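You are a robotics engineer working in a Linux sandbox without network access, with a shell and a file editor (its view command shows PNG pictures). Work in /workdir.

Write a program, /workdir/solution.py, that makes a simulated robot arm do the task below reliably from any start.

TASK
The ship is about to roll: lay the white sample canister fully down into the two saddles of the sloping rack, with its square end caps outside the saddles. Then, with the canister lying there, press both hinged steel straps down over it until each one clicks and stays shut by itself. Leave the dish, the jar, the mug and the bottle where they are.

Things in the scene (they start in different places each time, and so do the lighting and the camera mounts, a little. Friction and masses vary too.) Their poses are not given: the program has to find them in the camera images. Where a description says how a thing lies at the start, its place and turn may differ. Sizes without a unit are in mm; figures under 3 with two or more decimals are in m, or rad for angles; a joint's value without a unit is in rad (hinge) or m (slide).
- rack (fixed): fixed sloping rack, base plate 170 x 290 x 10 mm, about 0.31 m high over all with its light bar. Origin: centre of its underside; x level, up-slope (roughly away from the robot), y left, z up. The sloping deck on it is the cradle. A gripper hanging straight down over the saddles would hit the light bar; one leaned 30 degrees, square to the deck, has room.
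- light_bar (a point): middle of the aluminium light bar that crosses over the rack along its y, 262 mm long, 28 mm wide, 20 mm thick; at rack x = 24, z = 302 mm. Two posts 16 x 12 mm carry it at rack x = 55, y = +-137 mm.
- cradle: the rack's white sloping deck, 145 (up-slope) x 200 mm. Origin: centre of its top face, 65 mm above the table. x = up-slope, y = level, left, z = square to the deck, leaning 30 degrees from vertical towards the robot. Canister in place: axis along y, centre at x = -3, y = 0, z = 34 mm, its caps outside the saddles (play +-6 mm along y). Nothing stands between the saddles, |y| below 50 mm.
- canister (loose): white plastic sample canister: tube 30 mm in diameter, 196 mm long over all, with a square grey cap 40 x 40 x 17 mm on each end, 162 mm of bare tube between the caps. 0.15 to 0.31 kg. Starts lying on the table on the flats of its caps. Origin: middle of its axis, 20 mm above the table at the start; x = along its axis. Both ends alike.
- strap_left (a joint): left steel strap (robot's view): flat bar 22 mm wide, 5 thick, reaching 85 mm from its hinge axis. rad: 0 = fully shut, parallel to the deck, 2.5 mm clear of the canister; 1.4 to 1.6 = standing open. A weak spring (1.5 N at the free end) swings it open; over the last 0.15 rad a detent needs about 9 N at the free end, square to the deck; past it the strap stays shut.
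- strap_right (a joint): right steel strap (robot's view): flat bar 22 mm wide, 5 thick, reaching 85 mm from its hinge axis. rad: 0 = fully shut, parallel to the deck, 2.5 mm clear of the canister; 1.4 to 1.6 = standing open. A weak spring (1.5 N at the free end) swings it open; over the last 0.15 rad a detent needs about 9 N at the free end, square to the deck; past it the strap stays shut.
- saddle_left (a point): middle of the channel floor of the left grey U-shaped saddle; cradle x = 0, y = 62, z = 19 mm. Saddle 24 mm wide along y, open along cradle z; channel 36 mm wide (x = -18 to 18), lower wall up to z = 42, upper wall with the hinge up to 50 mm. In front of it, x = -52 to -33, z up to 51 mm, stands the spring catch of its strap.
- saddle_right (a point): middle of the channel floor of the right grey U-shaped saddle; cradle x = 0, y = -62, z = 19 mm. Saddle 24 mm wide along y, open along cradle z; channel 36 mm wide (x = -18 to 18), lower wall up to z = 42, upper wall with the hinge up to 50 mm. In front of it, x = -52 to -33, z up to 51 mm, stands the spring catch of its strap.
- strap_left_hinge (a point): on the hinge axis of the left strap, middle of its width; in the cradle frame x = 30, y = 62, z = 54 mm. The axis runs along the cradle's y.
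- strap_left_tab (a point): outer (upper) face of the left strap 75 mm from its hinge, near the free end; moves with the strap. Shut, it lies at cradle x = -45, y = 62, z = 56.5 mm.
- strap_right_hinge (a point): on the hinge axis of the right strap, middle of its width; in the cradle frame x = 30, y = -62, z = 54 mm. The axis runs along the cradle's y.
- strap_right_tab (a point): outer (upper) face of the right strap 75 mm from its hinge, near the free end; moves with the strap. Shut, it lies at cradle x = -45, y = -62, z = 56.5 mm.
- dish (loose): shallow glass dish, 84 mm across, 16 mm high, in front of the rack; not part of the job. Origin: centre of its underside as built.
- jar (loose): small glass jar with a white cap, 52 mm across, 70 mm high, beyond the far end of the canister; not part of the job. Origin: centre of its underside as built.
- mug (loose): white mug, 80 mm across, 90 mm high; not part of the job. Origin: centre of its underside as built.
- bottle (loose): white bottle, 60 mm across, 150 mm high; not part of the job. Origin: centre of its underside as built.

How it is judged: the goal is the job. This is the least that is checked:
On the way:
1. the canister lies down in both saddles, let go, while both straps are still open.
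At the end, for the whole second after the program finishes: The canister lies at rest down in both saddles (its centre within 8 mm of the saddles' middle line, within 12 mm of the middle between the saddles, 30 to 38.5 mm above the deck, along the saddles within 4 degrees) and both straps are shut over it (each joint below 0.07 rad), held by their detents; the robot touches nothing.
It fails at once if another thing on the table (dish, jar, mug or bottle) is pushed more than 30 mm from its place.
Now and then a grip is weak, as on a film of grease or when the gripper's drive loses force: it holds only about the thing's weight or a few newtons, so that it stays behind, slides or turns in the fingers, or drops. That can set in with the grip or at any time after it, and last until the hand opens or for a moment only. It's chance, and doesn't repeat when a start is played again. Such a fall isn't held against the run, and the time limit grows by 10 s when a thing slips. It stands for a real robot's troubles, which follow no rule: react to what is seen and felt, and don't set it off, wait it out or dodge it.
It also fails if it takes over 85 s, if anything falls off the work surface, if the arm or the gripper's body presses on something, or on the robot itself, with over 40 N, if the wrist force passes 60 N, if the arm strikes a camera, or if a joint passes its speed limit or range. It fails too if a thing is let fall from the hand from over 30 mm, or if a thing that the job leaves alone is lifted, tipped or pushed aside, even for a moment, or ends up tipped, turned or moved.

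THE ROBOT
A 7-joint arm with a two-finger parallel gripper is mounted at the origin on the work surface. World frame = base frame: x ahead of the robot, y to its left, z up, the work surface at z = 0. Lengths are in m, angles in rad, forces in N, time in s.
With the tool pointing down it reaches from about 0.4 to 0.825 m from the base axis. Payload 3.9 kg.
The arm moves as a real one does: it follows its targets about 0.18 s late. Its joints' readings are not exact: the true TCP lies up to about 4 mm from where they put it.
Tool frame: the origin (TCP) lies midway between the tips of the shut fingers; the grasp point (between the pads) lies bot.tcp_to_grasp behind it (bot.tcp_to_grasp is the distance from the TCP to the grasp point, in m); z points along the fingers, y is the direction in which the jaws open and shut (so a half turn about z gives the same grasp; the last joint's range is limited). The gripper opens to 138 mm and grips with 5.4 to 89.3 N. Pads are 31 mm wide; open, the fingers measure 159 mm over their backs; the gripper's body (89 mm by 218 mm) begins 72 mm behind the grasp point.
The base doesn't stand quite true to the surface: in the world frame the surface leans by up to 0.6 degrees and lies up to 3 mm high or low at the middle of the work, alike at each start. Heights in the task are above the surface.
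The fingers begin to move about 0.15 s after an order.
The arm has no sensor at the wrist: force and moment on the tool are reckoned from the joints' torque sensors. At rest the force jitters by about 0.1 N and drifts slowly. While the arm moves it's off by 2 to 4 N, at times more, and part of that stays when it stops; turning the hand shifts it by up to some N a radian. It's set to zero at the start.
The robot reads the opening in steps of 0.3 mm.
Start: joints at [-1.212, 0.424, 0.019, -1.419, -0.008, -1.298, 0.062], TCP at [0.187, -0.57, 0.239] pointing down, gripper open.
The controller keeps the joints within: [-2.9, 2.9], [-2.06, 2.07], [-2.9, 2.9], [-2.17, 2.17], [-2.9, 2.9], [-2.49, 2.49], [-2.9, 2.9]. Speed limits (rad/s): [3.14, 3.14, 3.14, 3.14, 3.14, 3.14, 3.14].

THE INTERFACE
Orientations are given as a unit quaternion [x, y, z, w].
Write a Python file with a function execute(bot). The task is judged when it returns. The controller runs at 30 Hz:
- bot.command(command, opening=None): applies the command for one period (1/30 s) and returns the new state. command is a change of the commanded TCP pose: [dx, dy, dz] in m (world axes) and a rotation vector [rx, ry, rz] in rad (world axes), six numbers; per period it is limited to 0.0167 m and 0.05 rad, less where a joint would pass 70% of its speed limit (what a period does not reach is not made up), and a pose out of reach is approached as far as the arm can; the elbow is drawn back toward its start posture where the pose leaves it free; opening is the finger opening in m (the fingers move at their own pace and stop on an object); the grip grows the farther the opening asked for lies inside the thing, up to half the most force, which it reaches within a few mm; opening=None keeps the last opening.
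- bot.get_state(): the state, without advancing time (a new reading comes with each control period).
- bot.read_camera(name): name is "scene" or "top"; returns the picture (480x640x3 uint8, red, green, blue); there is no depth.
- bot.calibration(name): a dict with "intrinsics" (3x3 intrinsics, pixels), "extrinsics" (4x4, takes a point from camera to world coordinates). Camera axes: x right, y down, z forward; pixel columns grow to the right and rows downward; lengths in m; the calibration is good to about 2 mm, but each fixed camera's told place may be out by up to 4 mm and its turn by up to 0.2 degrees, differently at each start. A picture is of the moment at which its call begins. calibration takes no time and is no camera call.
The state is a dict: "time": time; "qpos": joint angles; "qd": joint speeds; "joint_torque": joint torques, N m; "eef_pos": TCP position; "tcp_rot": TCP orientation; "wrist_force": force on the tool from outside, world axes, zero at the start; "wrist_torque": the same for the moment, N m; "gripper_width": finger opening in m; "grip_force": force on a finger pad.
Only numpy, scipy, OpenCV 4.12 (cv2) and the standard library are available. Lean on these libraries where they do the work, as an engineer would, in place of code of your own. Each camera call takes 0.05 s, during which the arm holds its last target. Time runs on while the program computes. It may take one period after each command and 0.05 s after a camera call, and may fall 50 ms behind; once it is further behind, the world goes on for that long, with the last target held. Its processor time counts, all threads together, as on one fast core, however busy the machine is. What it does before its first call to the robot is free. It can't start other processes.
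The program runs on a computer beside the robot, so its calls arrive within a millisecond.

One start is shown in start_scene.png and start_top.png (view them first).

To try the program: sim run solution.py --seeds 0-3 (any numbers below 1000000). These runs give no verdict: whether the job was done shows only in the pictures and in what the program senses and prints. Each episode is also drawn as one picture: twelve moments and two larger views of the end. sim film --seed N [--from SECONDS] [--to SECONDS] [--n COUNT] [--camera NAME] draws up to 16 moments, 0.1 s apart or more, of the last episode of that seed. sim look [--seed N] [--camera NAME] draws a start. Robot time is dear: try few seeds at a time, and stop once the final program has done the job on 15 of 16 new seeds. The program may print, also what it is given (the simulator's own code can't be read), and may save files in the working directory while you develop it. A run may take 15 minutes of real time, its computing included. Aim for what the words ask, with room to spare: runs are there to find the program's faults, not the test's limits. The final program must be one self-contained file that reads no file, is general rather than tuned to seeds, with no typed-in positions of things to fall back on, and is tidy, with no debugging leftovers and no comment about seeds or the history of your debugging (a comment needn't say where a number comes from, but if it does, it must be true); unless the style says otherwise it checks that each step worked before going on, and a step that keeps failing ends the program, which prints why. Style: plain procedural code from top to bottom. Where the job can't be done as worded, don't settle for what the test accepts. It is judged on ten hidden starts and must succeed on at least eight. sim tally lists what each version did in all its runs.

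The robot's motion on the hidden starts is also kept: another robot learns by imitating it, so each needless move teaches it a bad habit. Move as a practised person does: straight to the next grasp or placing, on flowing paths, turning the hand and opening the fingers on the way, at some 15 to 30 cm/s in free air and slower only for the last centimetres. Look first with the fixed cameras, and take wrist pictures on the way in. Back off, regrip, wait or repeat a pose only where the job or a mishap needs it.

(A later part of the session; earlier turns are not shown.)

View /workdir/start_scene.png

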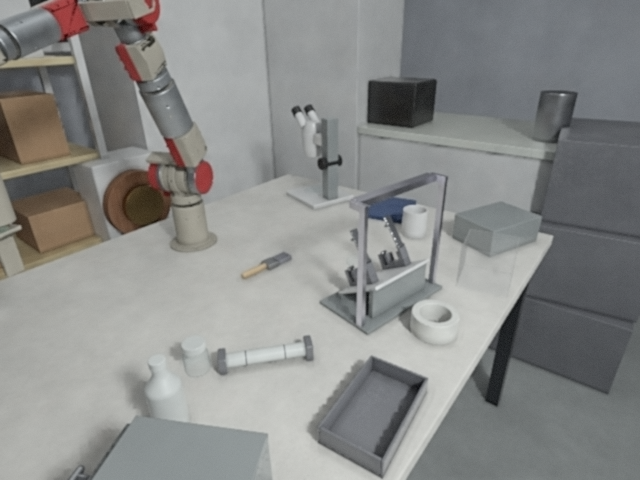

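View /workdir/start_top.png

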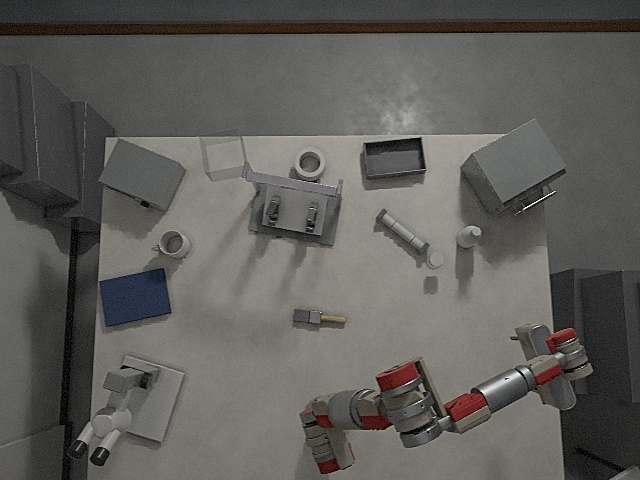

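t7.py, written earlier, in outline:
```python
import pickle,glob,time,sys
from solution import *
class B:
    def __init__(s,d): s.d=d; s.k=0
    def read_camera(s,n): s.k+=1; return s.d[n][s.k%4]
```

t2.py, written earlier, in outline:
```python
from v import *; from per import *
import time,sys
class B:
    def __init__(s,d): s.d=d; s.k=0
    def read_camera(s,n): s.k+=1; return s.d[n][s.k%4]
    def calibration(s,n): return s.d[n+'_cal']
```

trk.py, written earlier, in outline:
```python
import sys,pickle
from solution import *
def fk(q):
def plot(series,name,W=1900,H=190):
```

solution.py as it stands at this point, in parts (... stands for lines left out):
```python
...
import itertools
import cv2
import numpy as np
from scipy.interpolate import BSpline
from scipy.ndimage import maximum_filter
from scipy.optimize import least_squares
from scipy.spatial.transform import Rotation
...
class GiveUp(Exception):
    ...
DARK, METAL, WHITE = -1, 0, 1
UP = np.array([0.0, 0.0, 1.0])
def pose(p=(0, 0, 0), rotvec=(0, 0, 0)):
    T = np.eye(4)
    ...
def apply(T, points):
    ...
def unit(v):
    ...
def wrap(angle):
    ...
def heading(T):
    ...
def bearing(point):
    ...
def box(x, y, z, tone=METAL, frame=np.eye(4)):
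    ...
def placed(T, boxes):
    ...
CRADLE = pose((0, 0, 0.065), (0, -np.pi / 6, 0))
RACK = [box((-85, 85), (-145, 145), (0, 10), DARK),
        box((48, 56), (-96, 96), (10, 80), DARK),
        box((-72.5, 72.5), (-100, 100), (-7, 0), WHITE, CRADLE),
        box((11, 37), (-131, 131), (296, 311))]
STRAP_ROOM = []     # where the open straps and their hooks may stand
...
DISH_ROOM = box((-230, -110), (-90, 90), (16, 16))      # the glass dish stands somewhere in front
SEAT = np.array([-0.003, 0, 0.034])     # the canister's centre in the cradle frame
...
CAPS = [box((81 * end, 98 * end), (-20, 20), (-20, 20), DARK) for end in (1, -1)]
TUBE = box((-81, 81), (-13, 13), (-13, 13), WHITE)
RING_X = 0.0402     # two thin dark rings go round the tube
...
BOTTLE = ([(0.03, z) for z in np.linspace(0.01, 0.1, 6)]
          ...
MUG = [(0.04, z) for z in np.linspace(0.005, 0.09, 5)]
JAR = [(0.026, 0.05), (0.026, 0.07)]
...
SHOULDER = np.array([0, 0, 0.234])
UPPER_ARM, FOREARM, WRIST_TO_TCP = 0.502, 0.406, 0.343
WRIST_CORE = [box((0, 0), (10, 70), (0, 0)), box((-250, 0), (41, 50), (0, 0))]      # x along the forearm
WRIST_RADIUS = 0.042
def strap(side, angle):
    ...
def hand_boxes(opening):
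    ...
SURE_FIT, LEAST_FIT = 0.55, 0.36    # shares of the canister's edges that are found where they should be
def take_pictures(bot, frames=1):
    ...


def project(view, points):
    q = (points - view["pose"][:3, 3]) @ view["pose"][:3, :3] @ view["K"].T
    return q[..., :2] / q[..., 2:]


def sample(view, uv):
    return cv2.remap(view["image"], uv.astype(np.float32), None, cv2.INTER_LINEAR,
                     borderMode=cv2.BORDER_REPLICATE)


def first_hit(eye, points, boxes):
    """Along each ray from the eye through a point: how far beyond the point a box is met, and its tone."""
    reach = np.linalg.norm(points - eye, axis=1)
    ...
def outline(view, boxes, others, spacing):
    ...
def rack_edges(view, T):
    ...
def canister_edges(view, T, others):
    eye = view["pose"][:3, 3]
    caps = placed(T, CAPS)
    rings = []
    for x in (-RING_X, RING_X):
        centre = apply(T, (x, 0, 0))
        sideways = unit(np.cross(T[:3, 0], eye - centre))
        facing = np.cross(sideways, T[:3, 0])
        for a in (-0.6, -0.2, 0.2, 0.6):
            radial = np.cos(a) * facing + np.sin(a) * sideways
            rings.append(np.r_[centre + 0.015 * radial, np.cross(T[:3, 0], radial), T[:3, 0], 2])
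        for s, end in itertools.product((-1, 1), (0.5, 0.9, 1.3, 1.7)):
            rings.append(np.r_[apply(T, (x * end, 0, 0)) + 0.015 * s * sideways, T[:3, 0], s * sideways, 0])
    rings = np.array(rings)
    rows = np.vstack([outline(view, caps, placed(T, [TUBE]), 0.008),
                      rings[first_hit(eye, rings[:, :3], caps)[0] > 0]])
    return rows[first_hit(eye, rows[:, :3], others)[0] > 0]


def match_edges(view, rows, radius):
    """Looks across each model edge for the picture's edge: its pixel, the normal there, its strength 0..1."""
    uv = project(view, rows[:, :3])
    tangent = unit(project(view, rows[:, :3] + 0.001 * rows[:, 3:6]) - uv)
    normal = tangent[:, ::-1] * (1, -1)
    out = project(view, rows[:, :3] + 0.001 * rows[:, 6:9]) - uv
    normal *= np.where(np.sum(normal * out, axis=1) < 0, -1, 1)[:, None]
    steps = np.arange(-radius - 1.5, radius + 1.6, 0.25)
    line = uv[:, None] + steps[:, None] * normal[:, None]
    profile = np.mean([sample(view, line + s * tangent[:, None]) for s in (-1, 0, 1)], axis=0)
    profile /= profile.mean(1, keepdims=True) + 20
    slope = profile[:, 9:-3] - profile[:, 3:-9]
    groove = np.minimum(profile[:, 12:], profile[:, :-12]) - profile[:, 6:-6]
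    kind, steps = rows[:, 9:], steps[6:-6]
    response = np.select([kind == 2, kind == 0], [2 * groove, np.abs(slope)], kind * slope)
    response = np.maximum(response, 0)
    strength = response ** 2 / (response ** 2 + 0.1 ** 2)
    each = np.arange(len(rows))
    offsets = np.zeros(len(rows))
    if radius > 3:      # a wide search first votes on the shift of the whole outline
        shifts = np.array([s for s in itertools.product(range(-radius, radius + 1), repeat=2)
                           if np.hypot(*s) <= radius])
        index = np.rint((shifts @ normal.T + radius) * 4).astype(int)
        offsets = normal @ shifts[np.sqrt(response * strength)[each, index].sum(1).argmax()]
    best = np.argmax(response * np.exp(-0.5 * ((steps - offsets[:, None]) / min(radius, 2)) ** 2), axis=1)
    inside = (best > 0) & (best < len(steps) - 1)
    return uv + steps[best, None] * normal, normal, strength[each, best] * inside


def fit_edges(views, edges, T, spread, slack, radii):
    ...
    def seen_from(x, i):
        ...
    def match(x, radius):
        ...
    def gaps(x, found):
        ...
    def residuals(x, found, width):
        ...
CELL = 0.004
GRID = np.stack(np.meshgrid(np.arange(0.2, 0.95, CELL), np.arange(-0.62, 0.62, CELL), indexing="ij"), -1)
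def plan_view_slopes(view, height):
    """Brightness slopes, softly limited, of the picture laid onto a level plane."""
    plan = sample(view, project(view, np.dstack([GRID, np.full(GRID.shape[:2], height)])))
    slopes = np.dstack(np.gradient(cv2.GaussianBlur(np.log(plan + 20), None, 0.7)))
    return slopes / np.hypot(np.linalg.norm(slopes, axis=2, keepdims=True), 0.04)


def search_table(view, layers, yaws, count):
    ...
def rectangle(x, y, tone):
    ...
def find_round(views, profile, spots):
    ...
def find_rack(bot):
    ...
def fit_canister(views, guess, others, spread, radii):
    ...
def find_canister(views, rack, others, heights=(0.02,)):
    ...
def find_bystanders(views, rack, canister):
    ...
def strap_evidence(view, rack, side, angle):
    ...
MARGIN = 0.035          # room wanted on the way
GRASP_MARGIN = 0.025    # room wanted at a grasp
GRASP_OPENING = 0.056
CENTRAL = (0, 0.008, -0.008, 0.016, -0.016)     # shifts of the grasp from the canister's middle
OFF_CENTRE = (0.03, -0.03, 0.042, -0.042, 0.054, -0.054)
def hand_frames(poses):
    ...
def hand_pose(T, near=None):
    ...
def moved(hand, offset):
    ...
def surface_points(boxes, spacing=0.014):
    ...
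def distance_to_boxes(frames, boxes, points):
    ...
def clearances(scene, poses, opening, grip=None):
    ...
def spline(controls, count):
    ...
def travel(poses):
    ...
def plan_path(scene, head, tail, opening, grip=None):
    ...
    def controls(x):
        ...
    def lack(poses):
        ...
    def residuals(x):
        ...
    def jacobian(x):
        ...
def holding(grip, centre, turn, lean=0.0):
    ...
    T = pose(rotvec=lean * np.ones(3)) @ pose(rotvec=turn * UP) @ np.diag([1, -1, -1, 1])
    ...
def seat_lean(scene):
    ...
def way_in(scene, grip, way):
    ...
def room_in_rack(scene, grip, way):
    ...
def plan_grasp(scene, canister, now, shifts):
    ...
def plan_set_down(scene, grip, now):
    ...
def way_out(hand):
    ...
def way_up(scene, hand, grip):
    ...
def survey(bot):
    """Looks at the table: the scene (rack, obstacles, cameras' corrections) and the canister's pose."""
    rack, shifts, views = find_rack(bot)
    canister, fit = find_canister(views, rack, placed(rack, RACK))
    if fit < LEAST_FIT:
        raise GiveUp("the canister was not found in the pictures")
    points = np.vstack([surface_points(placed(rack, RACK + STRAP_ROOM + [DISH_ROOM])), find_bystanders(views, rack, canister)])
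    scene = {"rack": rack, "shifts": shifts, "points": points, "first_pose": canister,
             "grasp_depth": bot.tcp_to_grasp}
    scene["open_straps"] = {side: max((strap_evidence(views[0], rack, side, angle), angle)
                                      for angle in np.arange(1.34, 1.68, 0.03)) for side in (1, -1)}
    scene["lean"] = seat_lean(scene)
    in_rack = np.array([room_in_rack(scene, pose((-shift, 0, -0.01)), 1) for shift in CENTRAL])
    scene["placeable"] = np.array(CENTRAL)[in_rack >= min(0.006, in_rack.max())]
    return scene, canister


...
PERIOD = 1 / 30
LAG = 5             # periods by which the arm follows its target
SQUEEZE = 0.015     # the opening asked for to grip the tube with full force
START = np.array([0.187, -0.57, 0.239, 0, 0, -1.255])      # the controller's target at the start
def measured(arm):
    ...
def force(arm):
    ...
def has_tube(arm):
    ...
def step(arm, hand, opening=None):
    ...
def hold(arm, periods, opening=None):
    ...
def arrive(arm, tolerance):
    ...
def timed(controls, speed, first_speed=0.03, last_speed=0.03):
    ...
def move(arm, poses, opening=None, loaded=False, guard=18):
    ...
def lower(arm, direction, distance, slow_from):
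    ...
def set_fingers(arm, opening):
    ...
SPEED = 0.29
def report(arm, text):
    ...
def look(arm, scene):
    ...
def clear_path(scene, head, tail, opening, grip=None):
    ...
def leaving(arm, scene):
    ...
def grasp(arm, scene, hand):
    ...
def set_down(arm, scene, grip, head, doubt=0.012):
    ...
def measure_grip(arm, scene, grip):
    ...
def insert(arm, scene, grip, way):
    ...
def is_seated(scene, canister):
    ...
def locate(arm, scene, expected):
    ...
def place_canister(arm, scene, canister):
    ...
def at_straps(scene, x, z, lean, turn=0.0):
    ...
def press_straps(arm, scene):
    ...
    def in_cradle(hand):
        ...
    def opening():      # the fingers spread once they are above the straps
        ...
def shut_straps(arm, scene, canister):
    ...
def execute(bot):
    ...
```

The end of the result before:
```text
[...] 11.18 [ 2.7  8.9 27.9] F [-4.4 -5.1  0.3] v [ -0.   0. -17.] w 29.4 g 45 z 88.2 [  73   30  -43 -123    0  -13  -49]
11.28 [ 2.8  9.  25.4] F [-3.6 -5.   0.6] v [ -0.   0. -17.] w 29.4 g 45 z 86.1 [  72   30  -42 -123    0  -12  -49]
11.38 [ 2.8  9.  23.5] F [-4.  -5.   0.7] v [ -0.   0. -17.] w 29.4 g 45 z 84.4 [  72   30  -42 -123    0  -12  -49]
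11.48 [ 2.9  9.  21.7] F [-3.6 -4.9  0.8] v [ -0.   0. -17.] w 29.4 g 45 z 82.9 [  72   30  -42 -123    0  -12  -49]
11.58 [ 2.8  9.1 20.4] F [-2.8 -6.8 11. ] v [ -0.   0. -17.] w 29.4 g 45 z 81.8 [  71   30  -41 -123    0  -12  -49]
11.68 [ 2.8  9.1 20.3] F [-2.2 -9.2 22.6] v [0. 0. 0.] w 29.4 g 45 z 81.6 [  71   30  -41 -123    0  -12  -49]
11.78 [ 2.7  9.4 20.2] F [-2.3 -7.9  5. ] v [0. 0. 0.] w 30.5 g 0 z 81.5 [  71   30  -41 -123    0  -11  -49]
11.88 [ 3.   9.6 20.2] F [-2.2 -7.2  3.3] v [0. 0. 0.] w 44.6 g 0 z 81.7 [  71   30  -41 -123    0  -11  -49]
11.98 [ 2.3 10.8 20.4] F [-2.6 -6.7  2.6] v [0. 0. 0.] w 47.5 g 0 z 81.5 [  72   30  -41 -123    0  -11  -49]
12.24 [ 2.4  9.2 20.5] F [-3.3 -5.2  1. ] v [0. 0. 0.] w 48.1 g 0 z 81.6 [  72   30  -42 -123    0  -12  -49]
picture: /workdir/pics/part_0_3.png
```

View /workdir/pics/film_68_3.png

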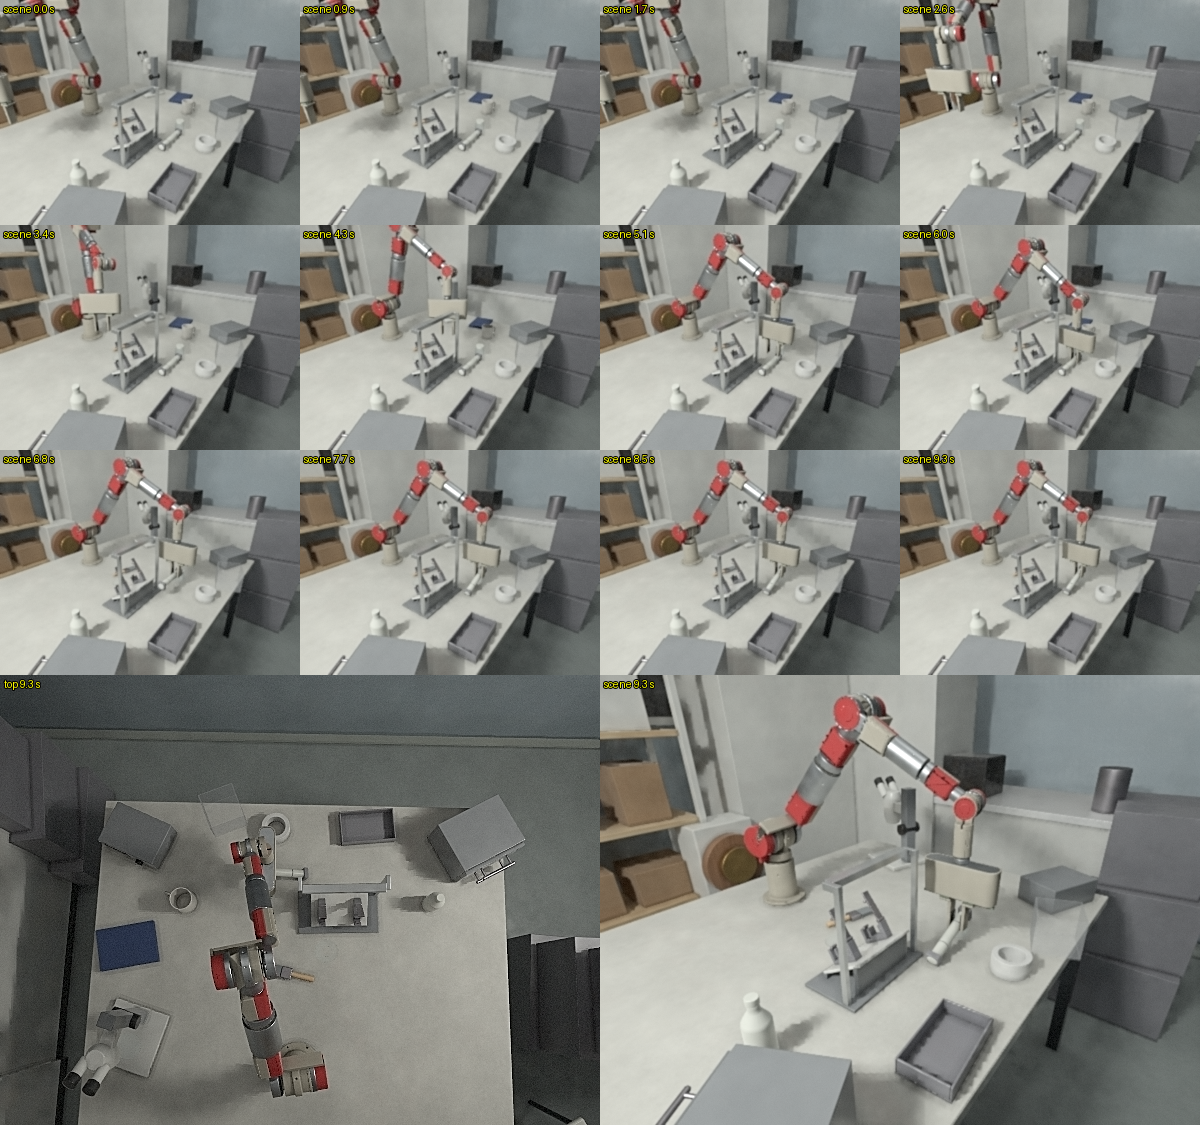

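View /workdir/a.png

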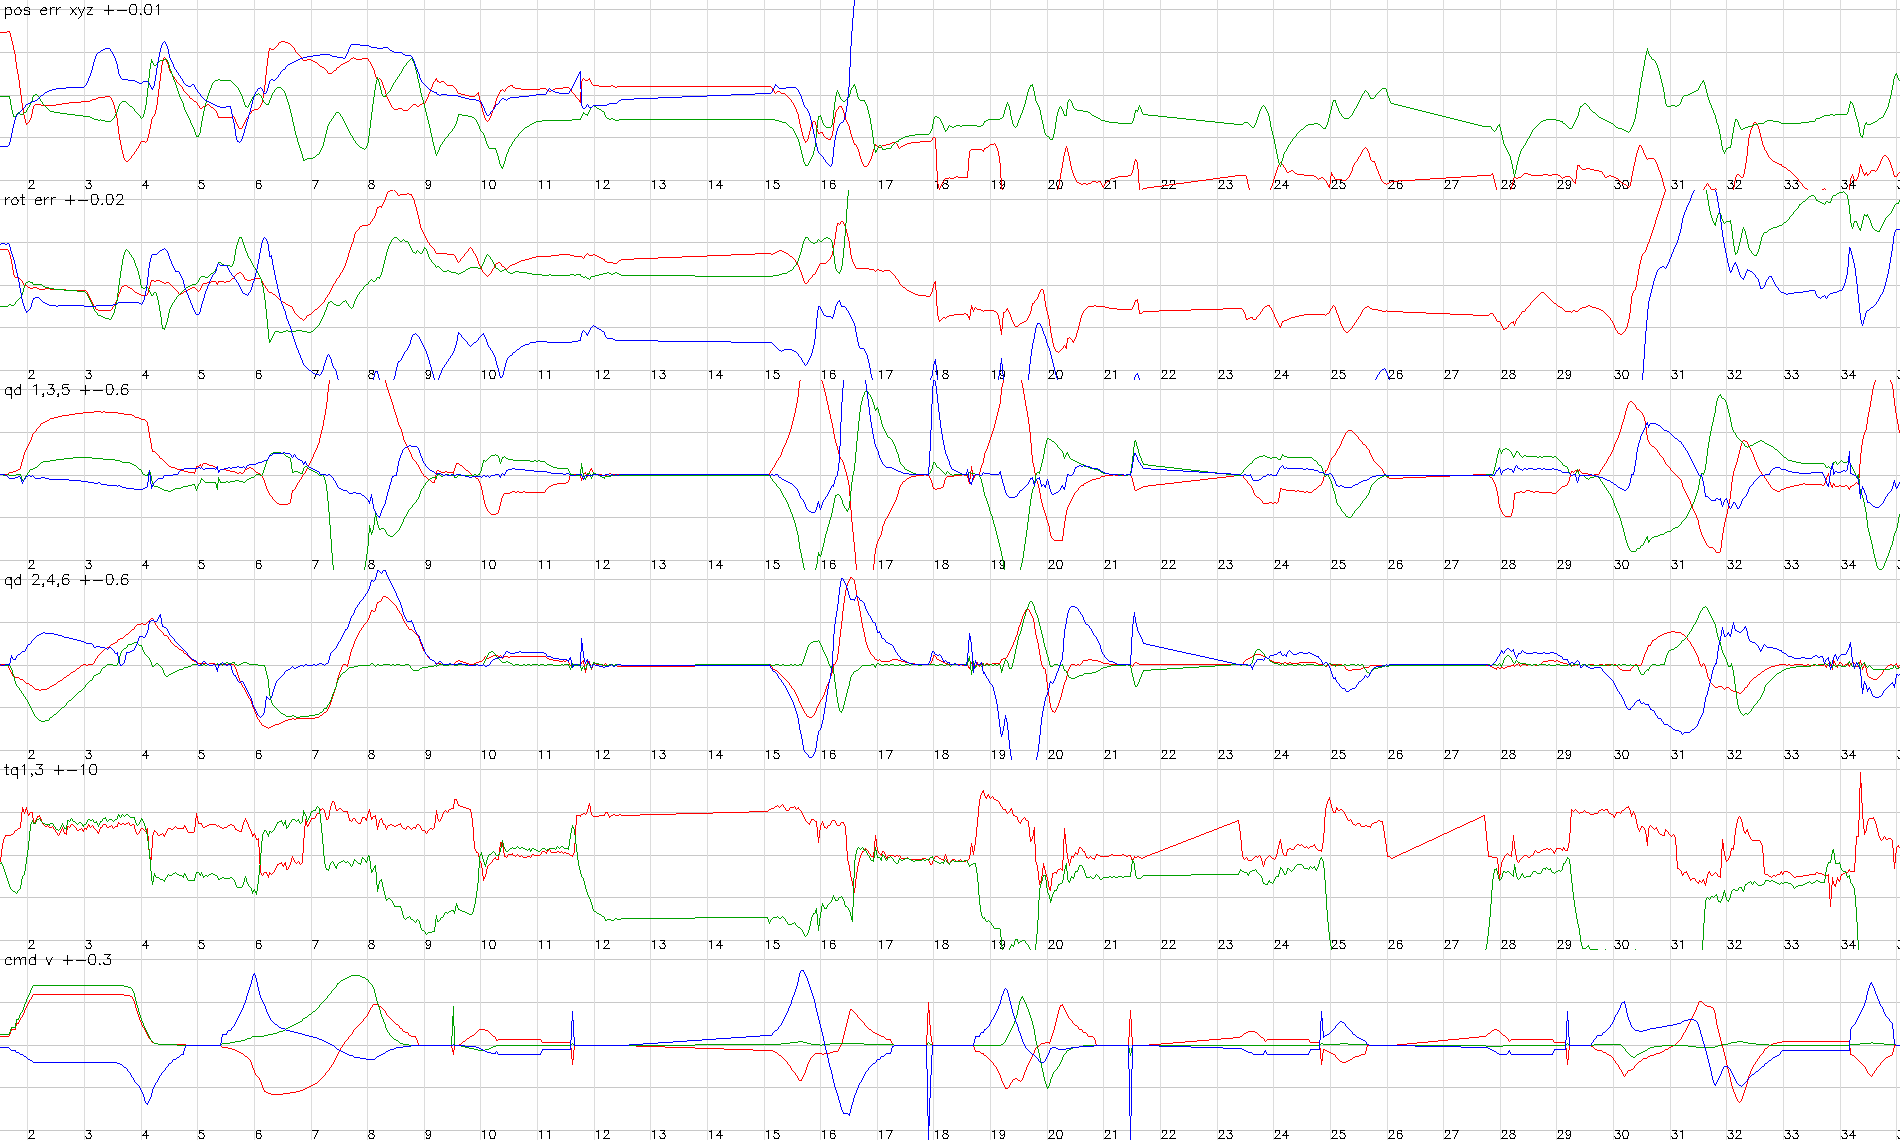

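```bash
cd /workdir; cat > pv.py <<'E'
import sys,pickle
from solution import *
def views_of(seed):
    log,pics,keep=pickle.load(open('d/run_%s.pkl'%seed,'rb')); sc=keep['scene']; out=[]
    for k in range(4,len(pics),2):
        V=[{'image':p[1].mean(2).astype(np.float32),'rgb':p[1],'K':p[2]['intrinsics'],'pose':p[2]['extrinsics'].copy()} for p in pics[k:k+2]]
        for v,s in zip(V,sc['shifts']): v['pose'][:3,3]+=s
        out.append((V,log[pics[k][3]-1][0]))
    return sc,out
if __name__=='__main__':
  rows=[]
  for seed in sys.argv[1].split(','):
    sc,out=views_of(seed); r=[]
    for k in eval(sys.argv[2]):
      V,st=out[k]
      for v,w,s in zip(V,(64,40),(2.5,4)):
        c=project(v,apply(sc['rack'],(-.03,0,.13))).astype(int)-w
        r.append(cv2.resize(v['rgb'][c[1]:c[1]+2*w,c[0]:c[0]+2*w],None,fx=s,fy=s,interpolation=cv2.INTER_CUBIC))
    rows.append(np.hstack(r))
  cv2.imwrite('a.png',np.vstack(rows)[...,::-1])
E
python3 pv.py 6,45,2,5 0,1,-1
python3 - <<'E'
from t7 import *
r=[]
for f in sorted(glob.glob('d/cap*')):
    b=B(pickle.load(open(f,'rb'))); R,sh,V=find_rack(b); g=R@CRADLE@pose(SEAT,(0,0,np.pi/2))
    r.append(fit_canister(V,g,placed(R,RACK+STRAP_ROOM),(0.005,0.005,0.004,0.1,0.02,0.03),(5,3,2))[1])
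print(np.sort(r))
E
```

View /workdir/a.png

```text
[0.155 0.191 0.191 0.199 0.201 0.205 0.215 0.223 0.233 0.239 0.24  0.243 0.252 0.255 0.256 0.257 0.259 0.263 0.264 0.267 0.268 0.269 0.283 0.284 0.284 0.286 0.287 0.289 0.29  0.294 0.295 0.296 0.298
 0.3   0.303 0.307 0.321 0.324 0.326 0.326 0.327 0.35  0.356 0.37  0.37  0.372 0.383 0.394]
```

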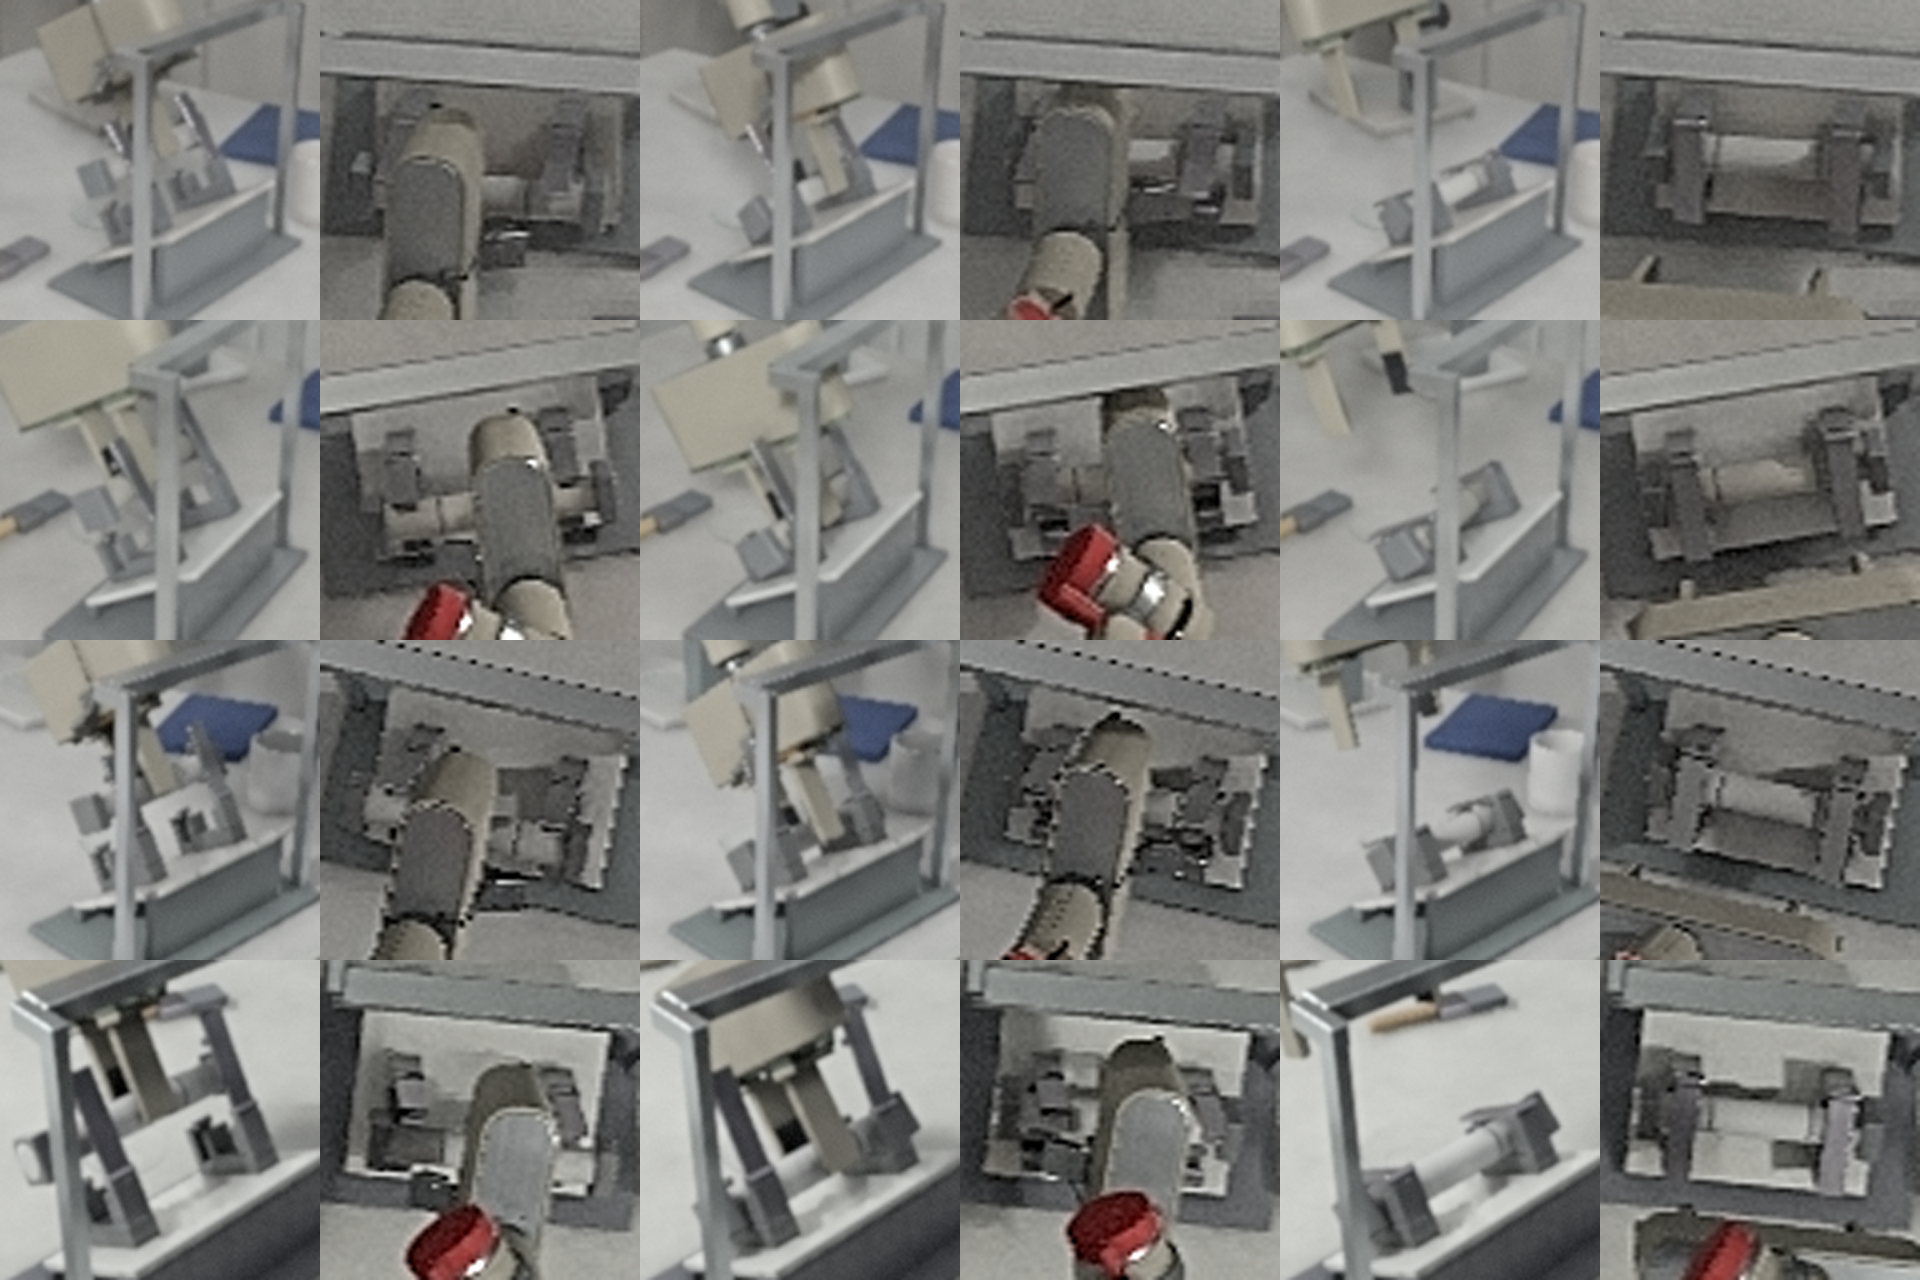

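```bash
cd /workdir; cat > ed.py <<'E'
s=open('solution.py').read()
def rep(a,b):
    global s
    assert a in s,a; s=s.replace(a,b)
def cut(a,b,new):
    global s
    i=s.index(a); j=s.index(b,i) if b else len(s); s=s[:i]+new+s[j:]
def save(): open('solution.py','w').write(s)
E
python3 - <<'E'
from ed import *
rep('''def sample(view, uv):
    return cv2.remap(view["image"], uv.astype(np.float32), None, cv2.INTER_LINEAR,
                     borderMode=cv2.BORDER_REPLICATE)''','''def sample(image, uv):
    return cv2.remap(image, uv.astype(np.float32), None, cv2.INTER_LINEAR, borderMode=cv2.BORDER_REPLICATE)''')
rep("plan = sample(view, project",'plan = sample(view["image"], project')
cut("    profile = np.mean([sample(view, line","    strength = response **",'''    kind, steps = rows[:, 9:], steps[6:-6]

    def respond(image):
        profile = np.mean([sample(image, line + s * tangent[:, None]) for s in (-1, 0, 1)], axis=0)
        profile /= profile.mean(1, keepdims=True) + 20
        slope = profile[:, 9:-3] - profile[:, 3:-9]
        groove = np.minimum(profile[:, 12:], profile[:, :-12]) - profile[:, 6:-6]
        return np.maximum(np.select([kind == 2, kind == 0], [2 * groove, np.abs(slope)], kind * slope), 0)

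    response = respond(view["image"])
    if "background" in view:        # edges that were there before belong to something else
        response = np.maximum(response - respond(view["background"]), 0)
''')
rep('''    rows = np.vstack([outline(view, caps, placed(T, [TUBE]), 0.008),
                      rings[first_hit(eye, rings[:, :3], caps)[0] > 0]])
    return rows[first_hit(eye, rows[:, :3], others)[0] > 0]''','''    return np.vstack([outline(view, caps, placed(T, [TUBE]) + others, 0.006),
                      rings[first_hit(eye, rings[:, :3], caps + others)[0] > 0]])''')
rep('''"first_pose": canister,''','''"first_pose": canister, "first_views": views,''')
save()
E
cat > t10.py <<'E'
from pv import *
from t7 import B
import glob
np.set_printoptions(precision=1,suppress=True,linewidth=200)
rows=[]
for seed in sys.argv[1].split(','):
    sc,out=views_of(seed); pics=pickle.load(open('d/run_%s.pkl'%seed,'rb'))[1]; R=sc['rack']; r=[]
    for k in (0,1,-1):
        V,st=out[k]; tool=pose(st['eef_pos'],Rotation.from_quat(st['tcp_rot']).as_rotvec()); oth=placed(tool,hand_boxes(st['gripper_width']))+placed(R,RACK+(STRAP_ROOM if k>=0 else []))
        if k>=0: g=tool@pose((-sc['placeable'][0],0,-.0115),(np.pi,0,0))
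        for bg in (0,1):
            if bg:
                for v,i in zip(V,(0,2)): v['background']=np.mean([pics[i][1].mean(2),pics[i+1][1].mean(2)],0).astype(np.float32)
            res=[]
            for d in ((0,0,0),(.005,.004,0),(-.005,0,.005),(0,-.005,-.004)):
                T,_,sh=fit_edges(V,lambda v,T:canister_edges(v,T,oth),g@pose(d),(0.008,0.006,0.006,0.02,0.04,0.008),(.0007,.0007),(7,4,2,2)); L=np.linalg.inv(R@CRADLE)@T
                res.append('%s %s %.1f'%((sh*100).astype(int),L[:3,3]*1e3,np.degrees(L[2,0])))
            print(seed,k,bg,' | '.join(res))
        from t2 import draw
        r+=[draw(v,canister_edges(v,T,oth),T[:3,3],w,s) for v,w,s in zip(V,(64,40),(2.5,4))]
    rows.append(np.hstack(r))
cv2.imwrite('a.png',np.vstack(rows))
E
python3 t10.py 6,45,2,5; python3 - <<'E'
from trk import *
for s in (2,3,45):
    t,q,qd,E,J,log,keep=load(s); k=np.abs(qd).max(1); print(s,[(round(t[i],1),int(np.abs(qd[i]).argmax()+1),round(k[i],1)) for i in np.where(k>1.2)[0][::3]])
E
```

View /workdir/a.png

```text
6 0 0 [52 48] [-13.1   1.7  85.6] 1.1 | [52 73] [-14.    2.6  85.5] 1.2 | [53 55] [-13.    0.9  85.9] 1.0 | [53 38] [-13.7   1.5  85.3] 1.0
6 0 1 [51 39] [-12.9   1.6  85.6] 1.0 | [51 63] [-13.8   2.6  85.6] 1.2 | [50 43] [-13.    1.   85.7] 1.0 | [49 30] [-12.4   1.6  85.4] 1.0
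6 1 0 [35 55] [ 14.7 -22.7  35.9] 0.7 | [42 71] [-3.7 -0.4 33.7] -0.1 | [44 54] [ 15.4 -22.6  36.8] 1.0 | [42 55] [-1.7 -2.8 34.3] -1.7
6 1 1 [11 50] [-1.9 -2.7 35.7] -1.3 | [14 66] [-2.1 -0.4 36.1] -0.3 | [11 46] [-2.6 -4.7 36.2] -1.6 | [23 49] [-1.5 -2.6 34.9] -1.6
6 -1 0 [60 49] [-1.6 -1.7 37.5] -1.0 | [59 53] [-2.1  0.4 37.2] -0.9 | [34 33] [  7.7 -24.4  38.8] -1.3 | [15 28] [30.3  2.  37.9] 2.4
6 -1 1 [40 42] [-0.8 -0.6 37.6] -1.0 | [41 44] [-1.4  2.  37.2] -1.0 | [39 40] [-0.2 -0.5 38. ] -1.0 | [38 47] [-0.9 -1.4 37.4] -0.9
45 0 0 [50 70] [-9.7 -2.  86.4] -0.1 | [49 58] [-9.4 -2.  86.4] -0.1 | [47 72] [-9.5 -1.8 86.6] -0.1 | [48 77] [-9.8 -1.7 86.1] -0.1
45 0 1 [48 69] [-10.3  -1.8  86.3] -0.2 | [46 53] [-10.   -2.2  86.5] -0.2 | [45 69] [-10.   -1.9  86.5] -0.1 | [46 75] [-10.3  -1.8  86.1] -0.2
45 1 0 [44 74] [-2.8  3.  32.8] 1.5 | [43 87] [-1.9 -0.4 33.9] 1.4 | [43 75] [-2.6  2.8 33.2] 1.4 | [48 74] [-4.5  2.3 29.1] -0.4
45 1 1 [23 73] [-2.8  2.7 32.7] 1.6 | [22 87] [-3.1 -0.7 33. ] 1.7 | [18 74] [-2.9  2.4 33.1] 1.6 | [25 81] [-4.7  1.4 29.5] 0.2
45 -1 0 [59 72] [-1.  -0.6 37.6] 2.5 | [57 76] [-0.7 -1.  37.7] 2.6 | [56 60] [-1.3  0.9 37.7] 2.9 | [57 76] [-3.7 -0.3 31. ] -1.1
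45 -1 1 [43 68] [-1.1 -0.8 37.6] 2.6 | [41 72] [-0.9 -1.1 37.8] 2.6 | [42 66] [-1.   0.7 37.8] 2.9 | [32 75] [-4.1 -0.8 31.8] -0.6
2 0 0 [50 70] [-13.3   7.6  89.5] 1.8 | [49 71] [-14.8   8.2  89.5] 1.8 | [59 55] [-14.4   8.8  89.4] 1.7 | [56 74] [-12.4   7.6  88.7] 1.2
2 0 1 [50 68] [-13.    7.8  88.8] 1.2 | [50 69] [-13.1   8.   88.6] 1.2 | [58 54] [-13.7   8.3  89.1] 1.4 | [53 72] [-12.    7.6  88.2] 0.8
2 1 0 [64 88] [-2.6 -0.  34.5] 0.0 | [62 87] [-3.   0.9 34.3] 0.1 | [58 77] [-2.4 -0.7 34.4] 0.0 | [57 83] [-2.  -0.5 35.5] -0.8
2 1 1 [40 88] [-2.4 -0.3 34.9] -0.2 | [40 88] [-2.7  0.5 34.9] 0.0 | [37 80] [-2.3 -0.9 35.1] -0.2 | [42 83] [-1.9 -0.7 35.8] -0.7
2 -1 0 [70 82] [-1.8 -2.2 38. ] -1.4 | [68 76] [-2.1 -1.1 37.6] -1.3 | [64 75] [-1.5 -2.4 38.2] -1.4 | [69 76] [-2.  -2.1 36.7] -0.6
2 -1 1 [55 79] [-1.5 -2.3 38.4] -1.3 | [57 77] [-1.9 -1.3 38.1] -1.2 | [51 73] [-1.4 -2.4 38.6] -1.4 | [57 74] [-1.9 -2.1 36.8] -0.6
5 0 0 [51 73] [-16.4  -6.3  84.5] 1.7 | [49 73] [-13.7  -7.1  84.6] 1.8 | [50 53] [-16.6  -5.6  84.6] 1.4 | [52 76] [-16.1  -6.3  84.8] 1.2
5 0 1 [44 80] [-14.7  -6.7  84.8] 1.8 | [43 72] [-13.   -7.2  84.7] 1.7 | [32 59] [12.9 -5.2 89.2] -0.9 | [45 79] [-15.1  -6.6  84.8] 1.3
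5 1 0 [53 82] [-3.6  0.3 33.9] -1.2 | [56 85] [-2.8 -0.3 34.9] -0.6 | [24 59] [-9.9 23.2 34.3] -0.4 | [55 83] [-4.1  0.6 33.5] -1.3
5 1 1 [43 83] [-4.6  1.1 29.8] -3.4 | [52 85] [-2.8 -0.2 35.2] -0.6 | [51 76] [-4.   0.8 34.2] -1.1 | [51 68] [-5.6  1.6 28.3] -4.3
5 -1 0 [57 73] [-3.7  0.6 33.3] -1.0 | [52 76] [-2.8 -0.1 34. ] -0.7 | [16 43] [-3.5 23.4 33.8] -0.3 | [53 74] [-3.8  0.7 33.2] -1.0
5 -1 1 [47 71] [-3.4  0.6 33.8] -0.6 | [46 75] [-2.7 -0.  34.3] -0.3 | [51 64] [-3.8  0.7 33.8] -0.7 | [48 71] [-3.7  0.7 33.5] -0.8
2 [(np.float64(7.1), 1, np.float64(1.3)), (np.float64(7.2), 1, np.float64(1.6)), (np.float64(7.3), 1, np.float64(1.5))]
3 [(np.float64(3.1), 1, np.float64(1.3)), (np.float64(3.2), 1, np.float64(1.8)), (np.float64(3.3), 1, np.float64(1.7)), (np.float64(3.4), 1, np.float64(1.3))]
45 [(np.float64(7.3), 1, np.float64(1.3)), (np.float64(7.4), 1, np.float64(2.0)), (np.float64(7.5), 1, np.float64(1.8)), (np.float64(7.6), 1, np.float64(1.3)), (np.float64(13.1), 7, np.float64(1.2))]
```

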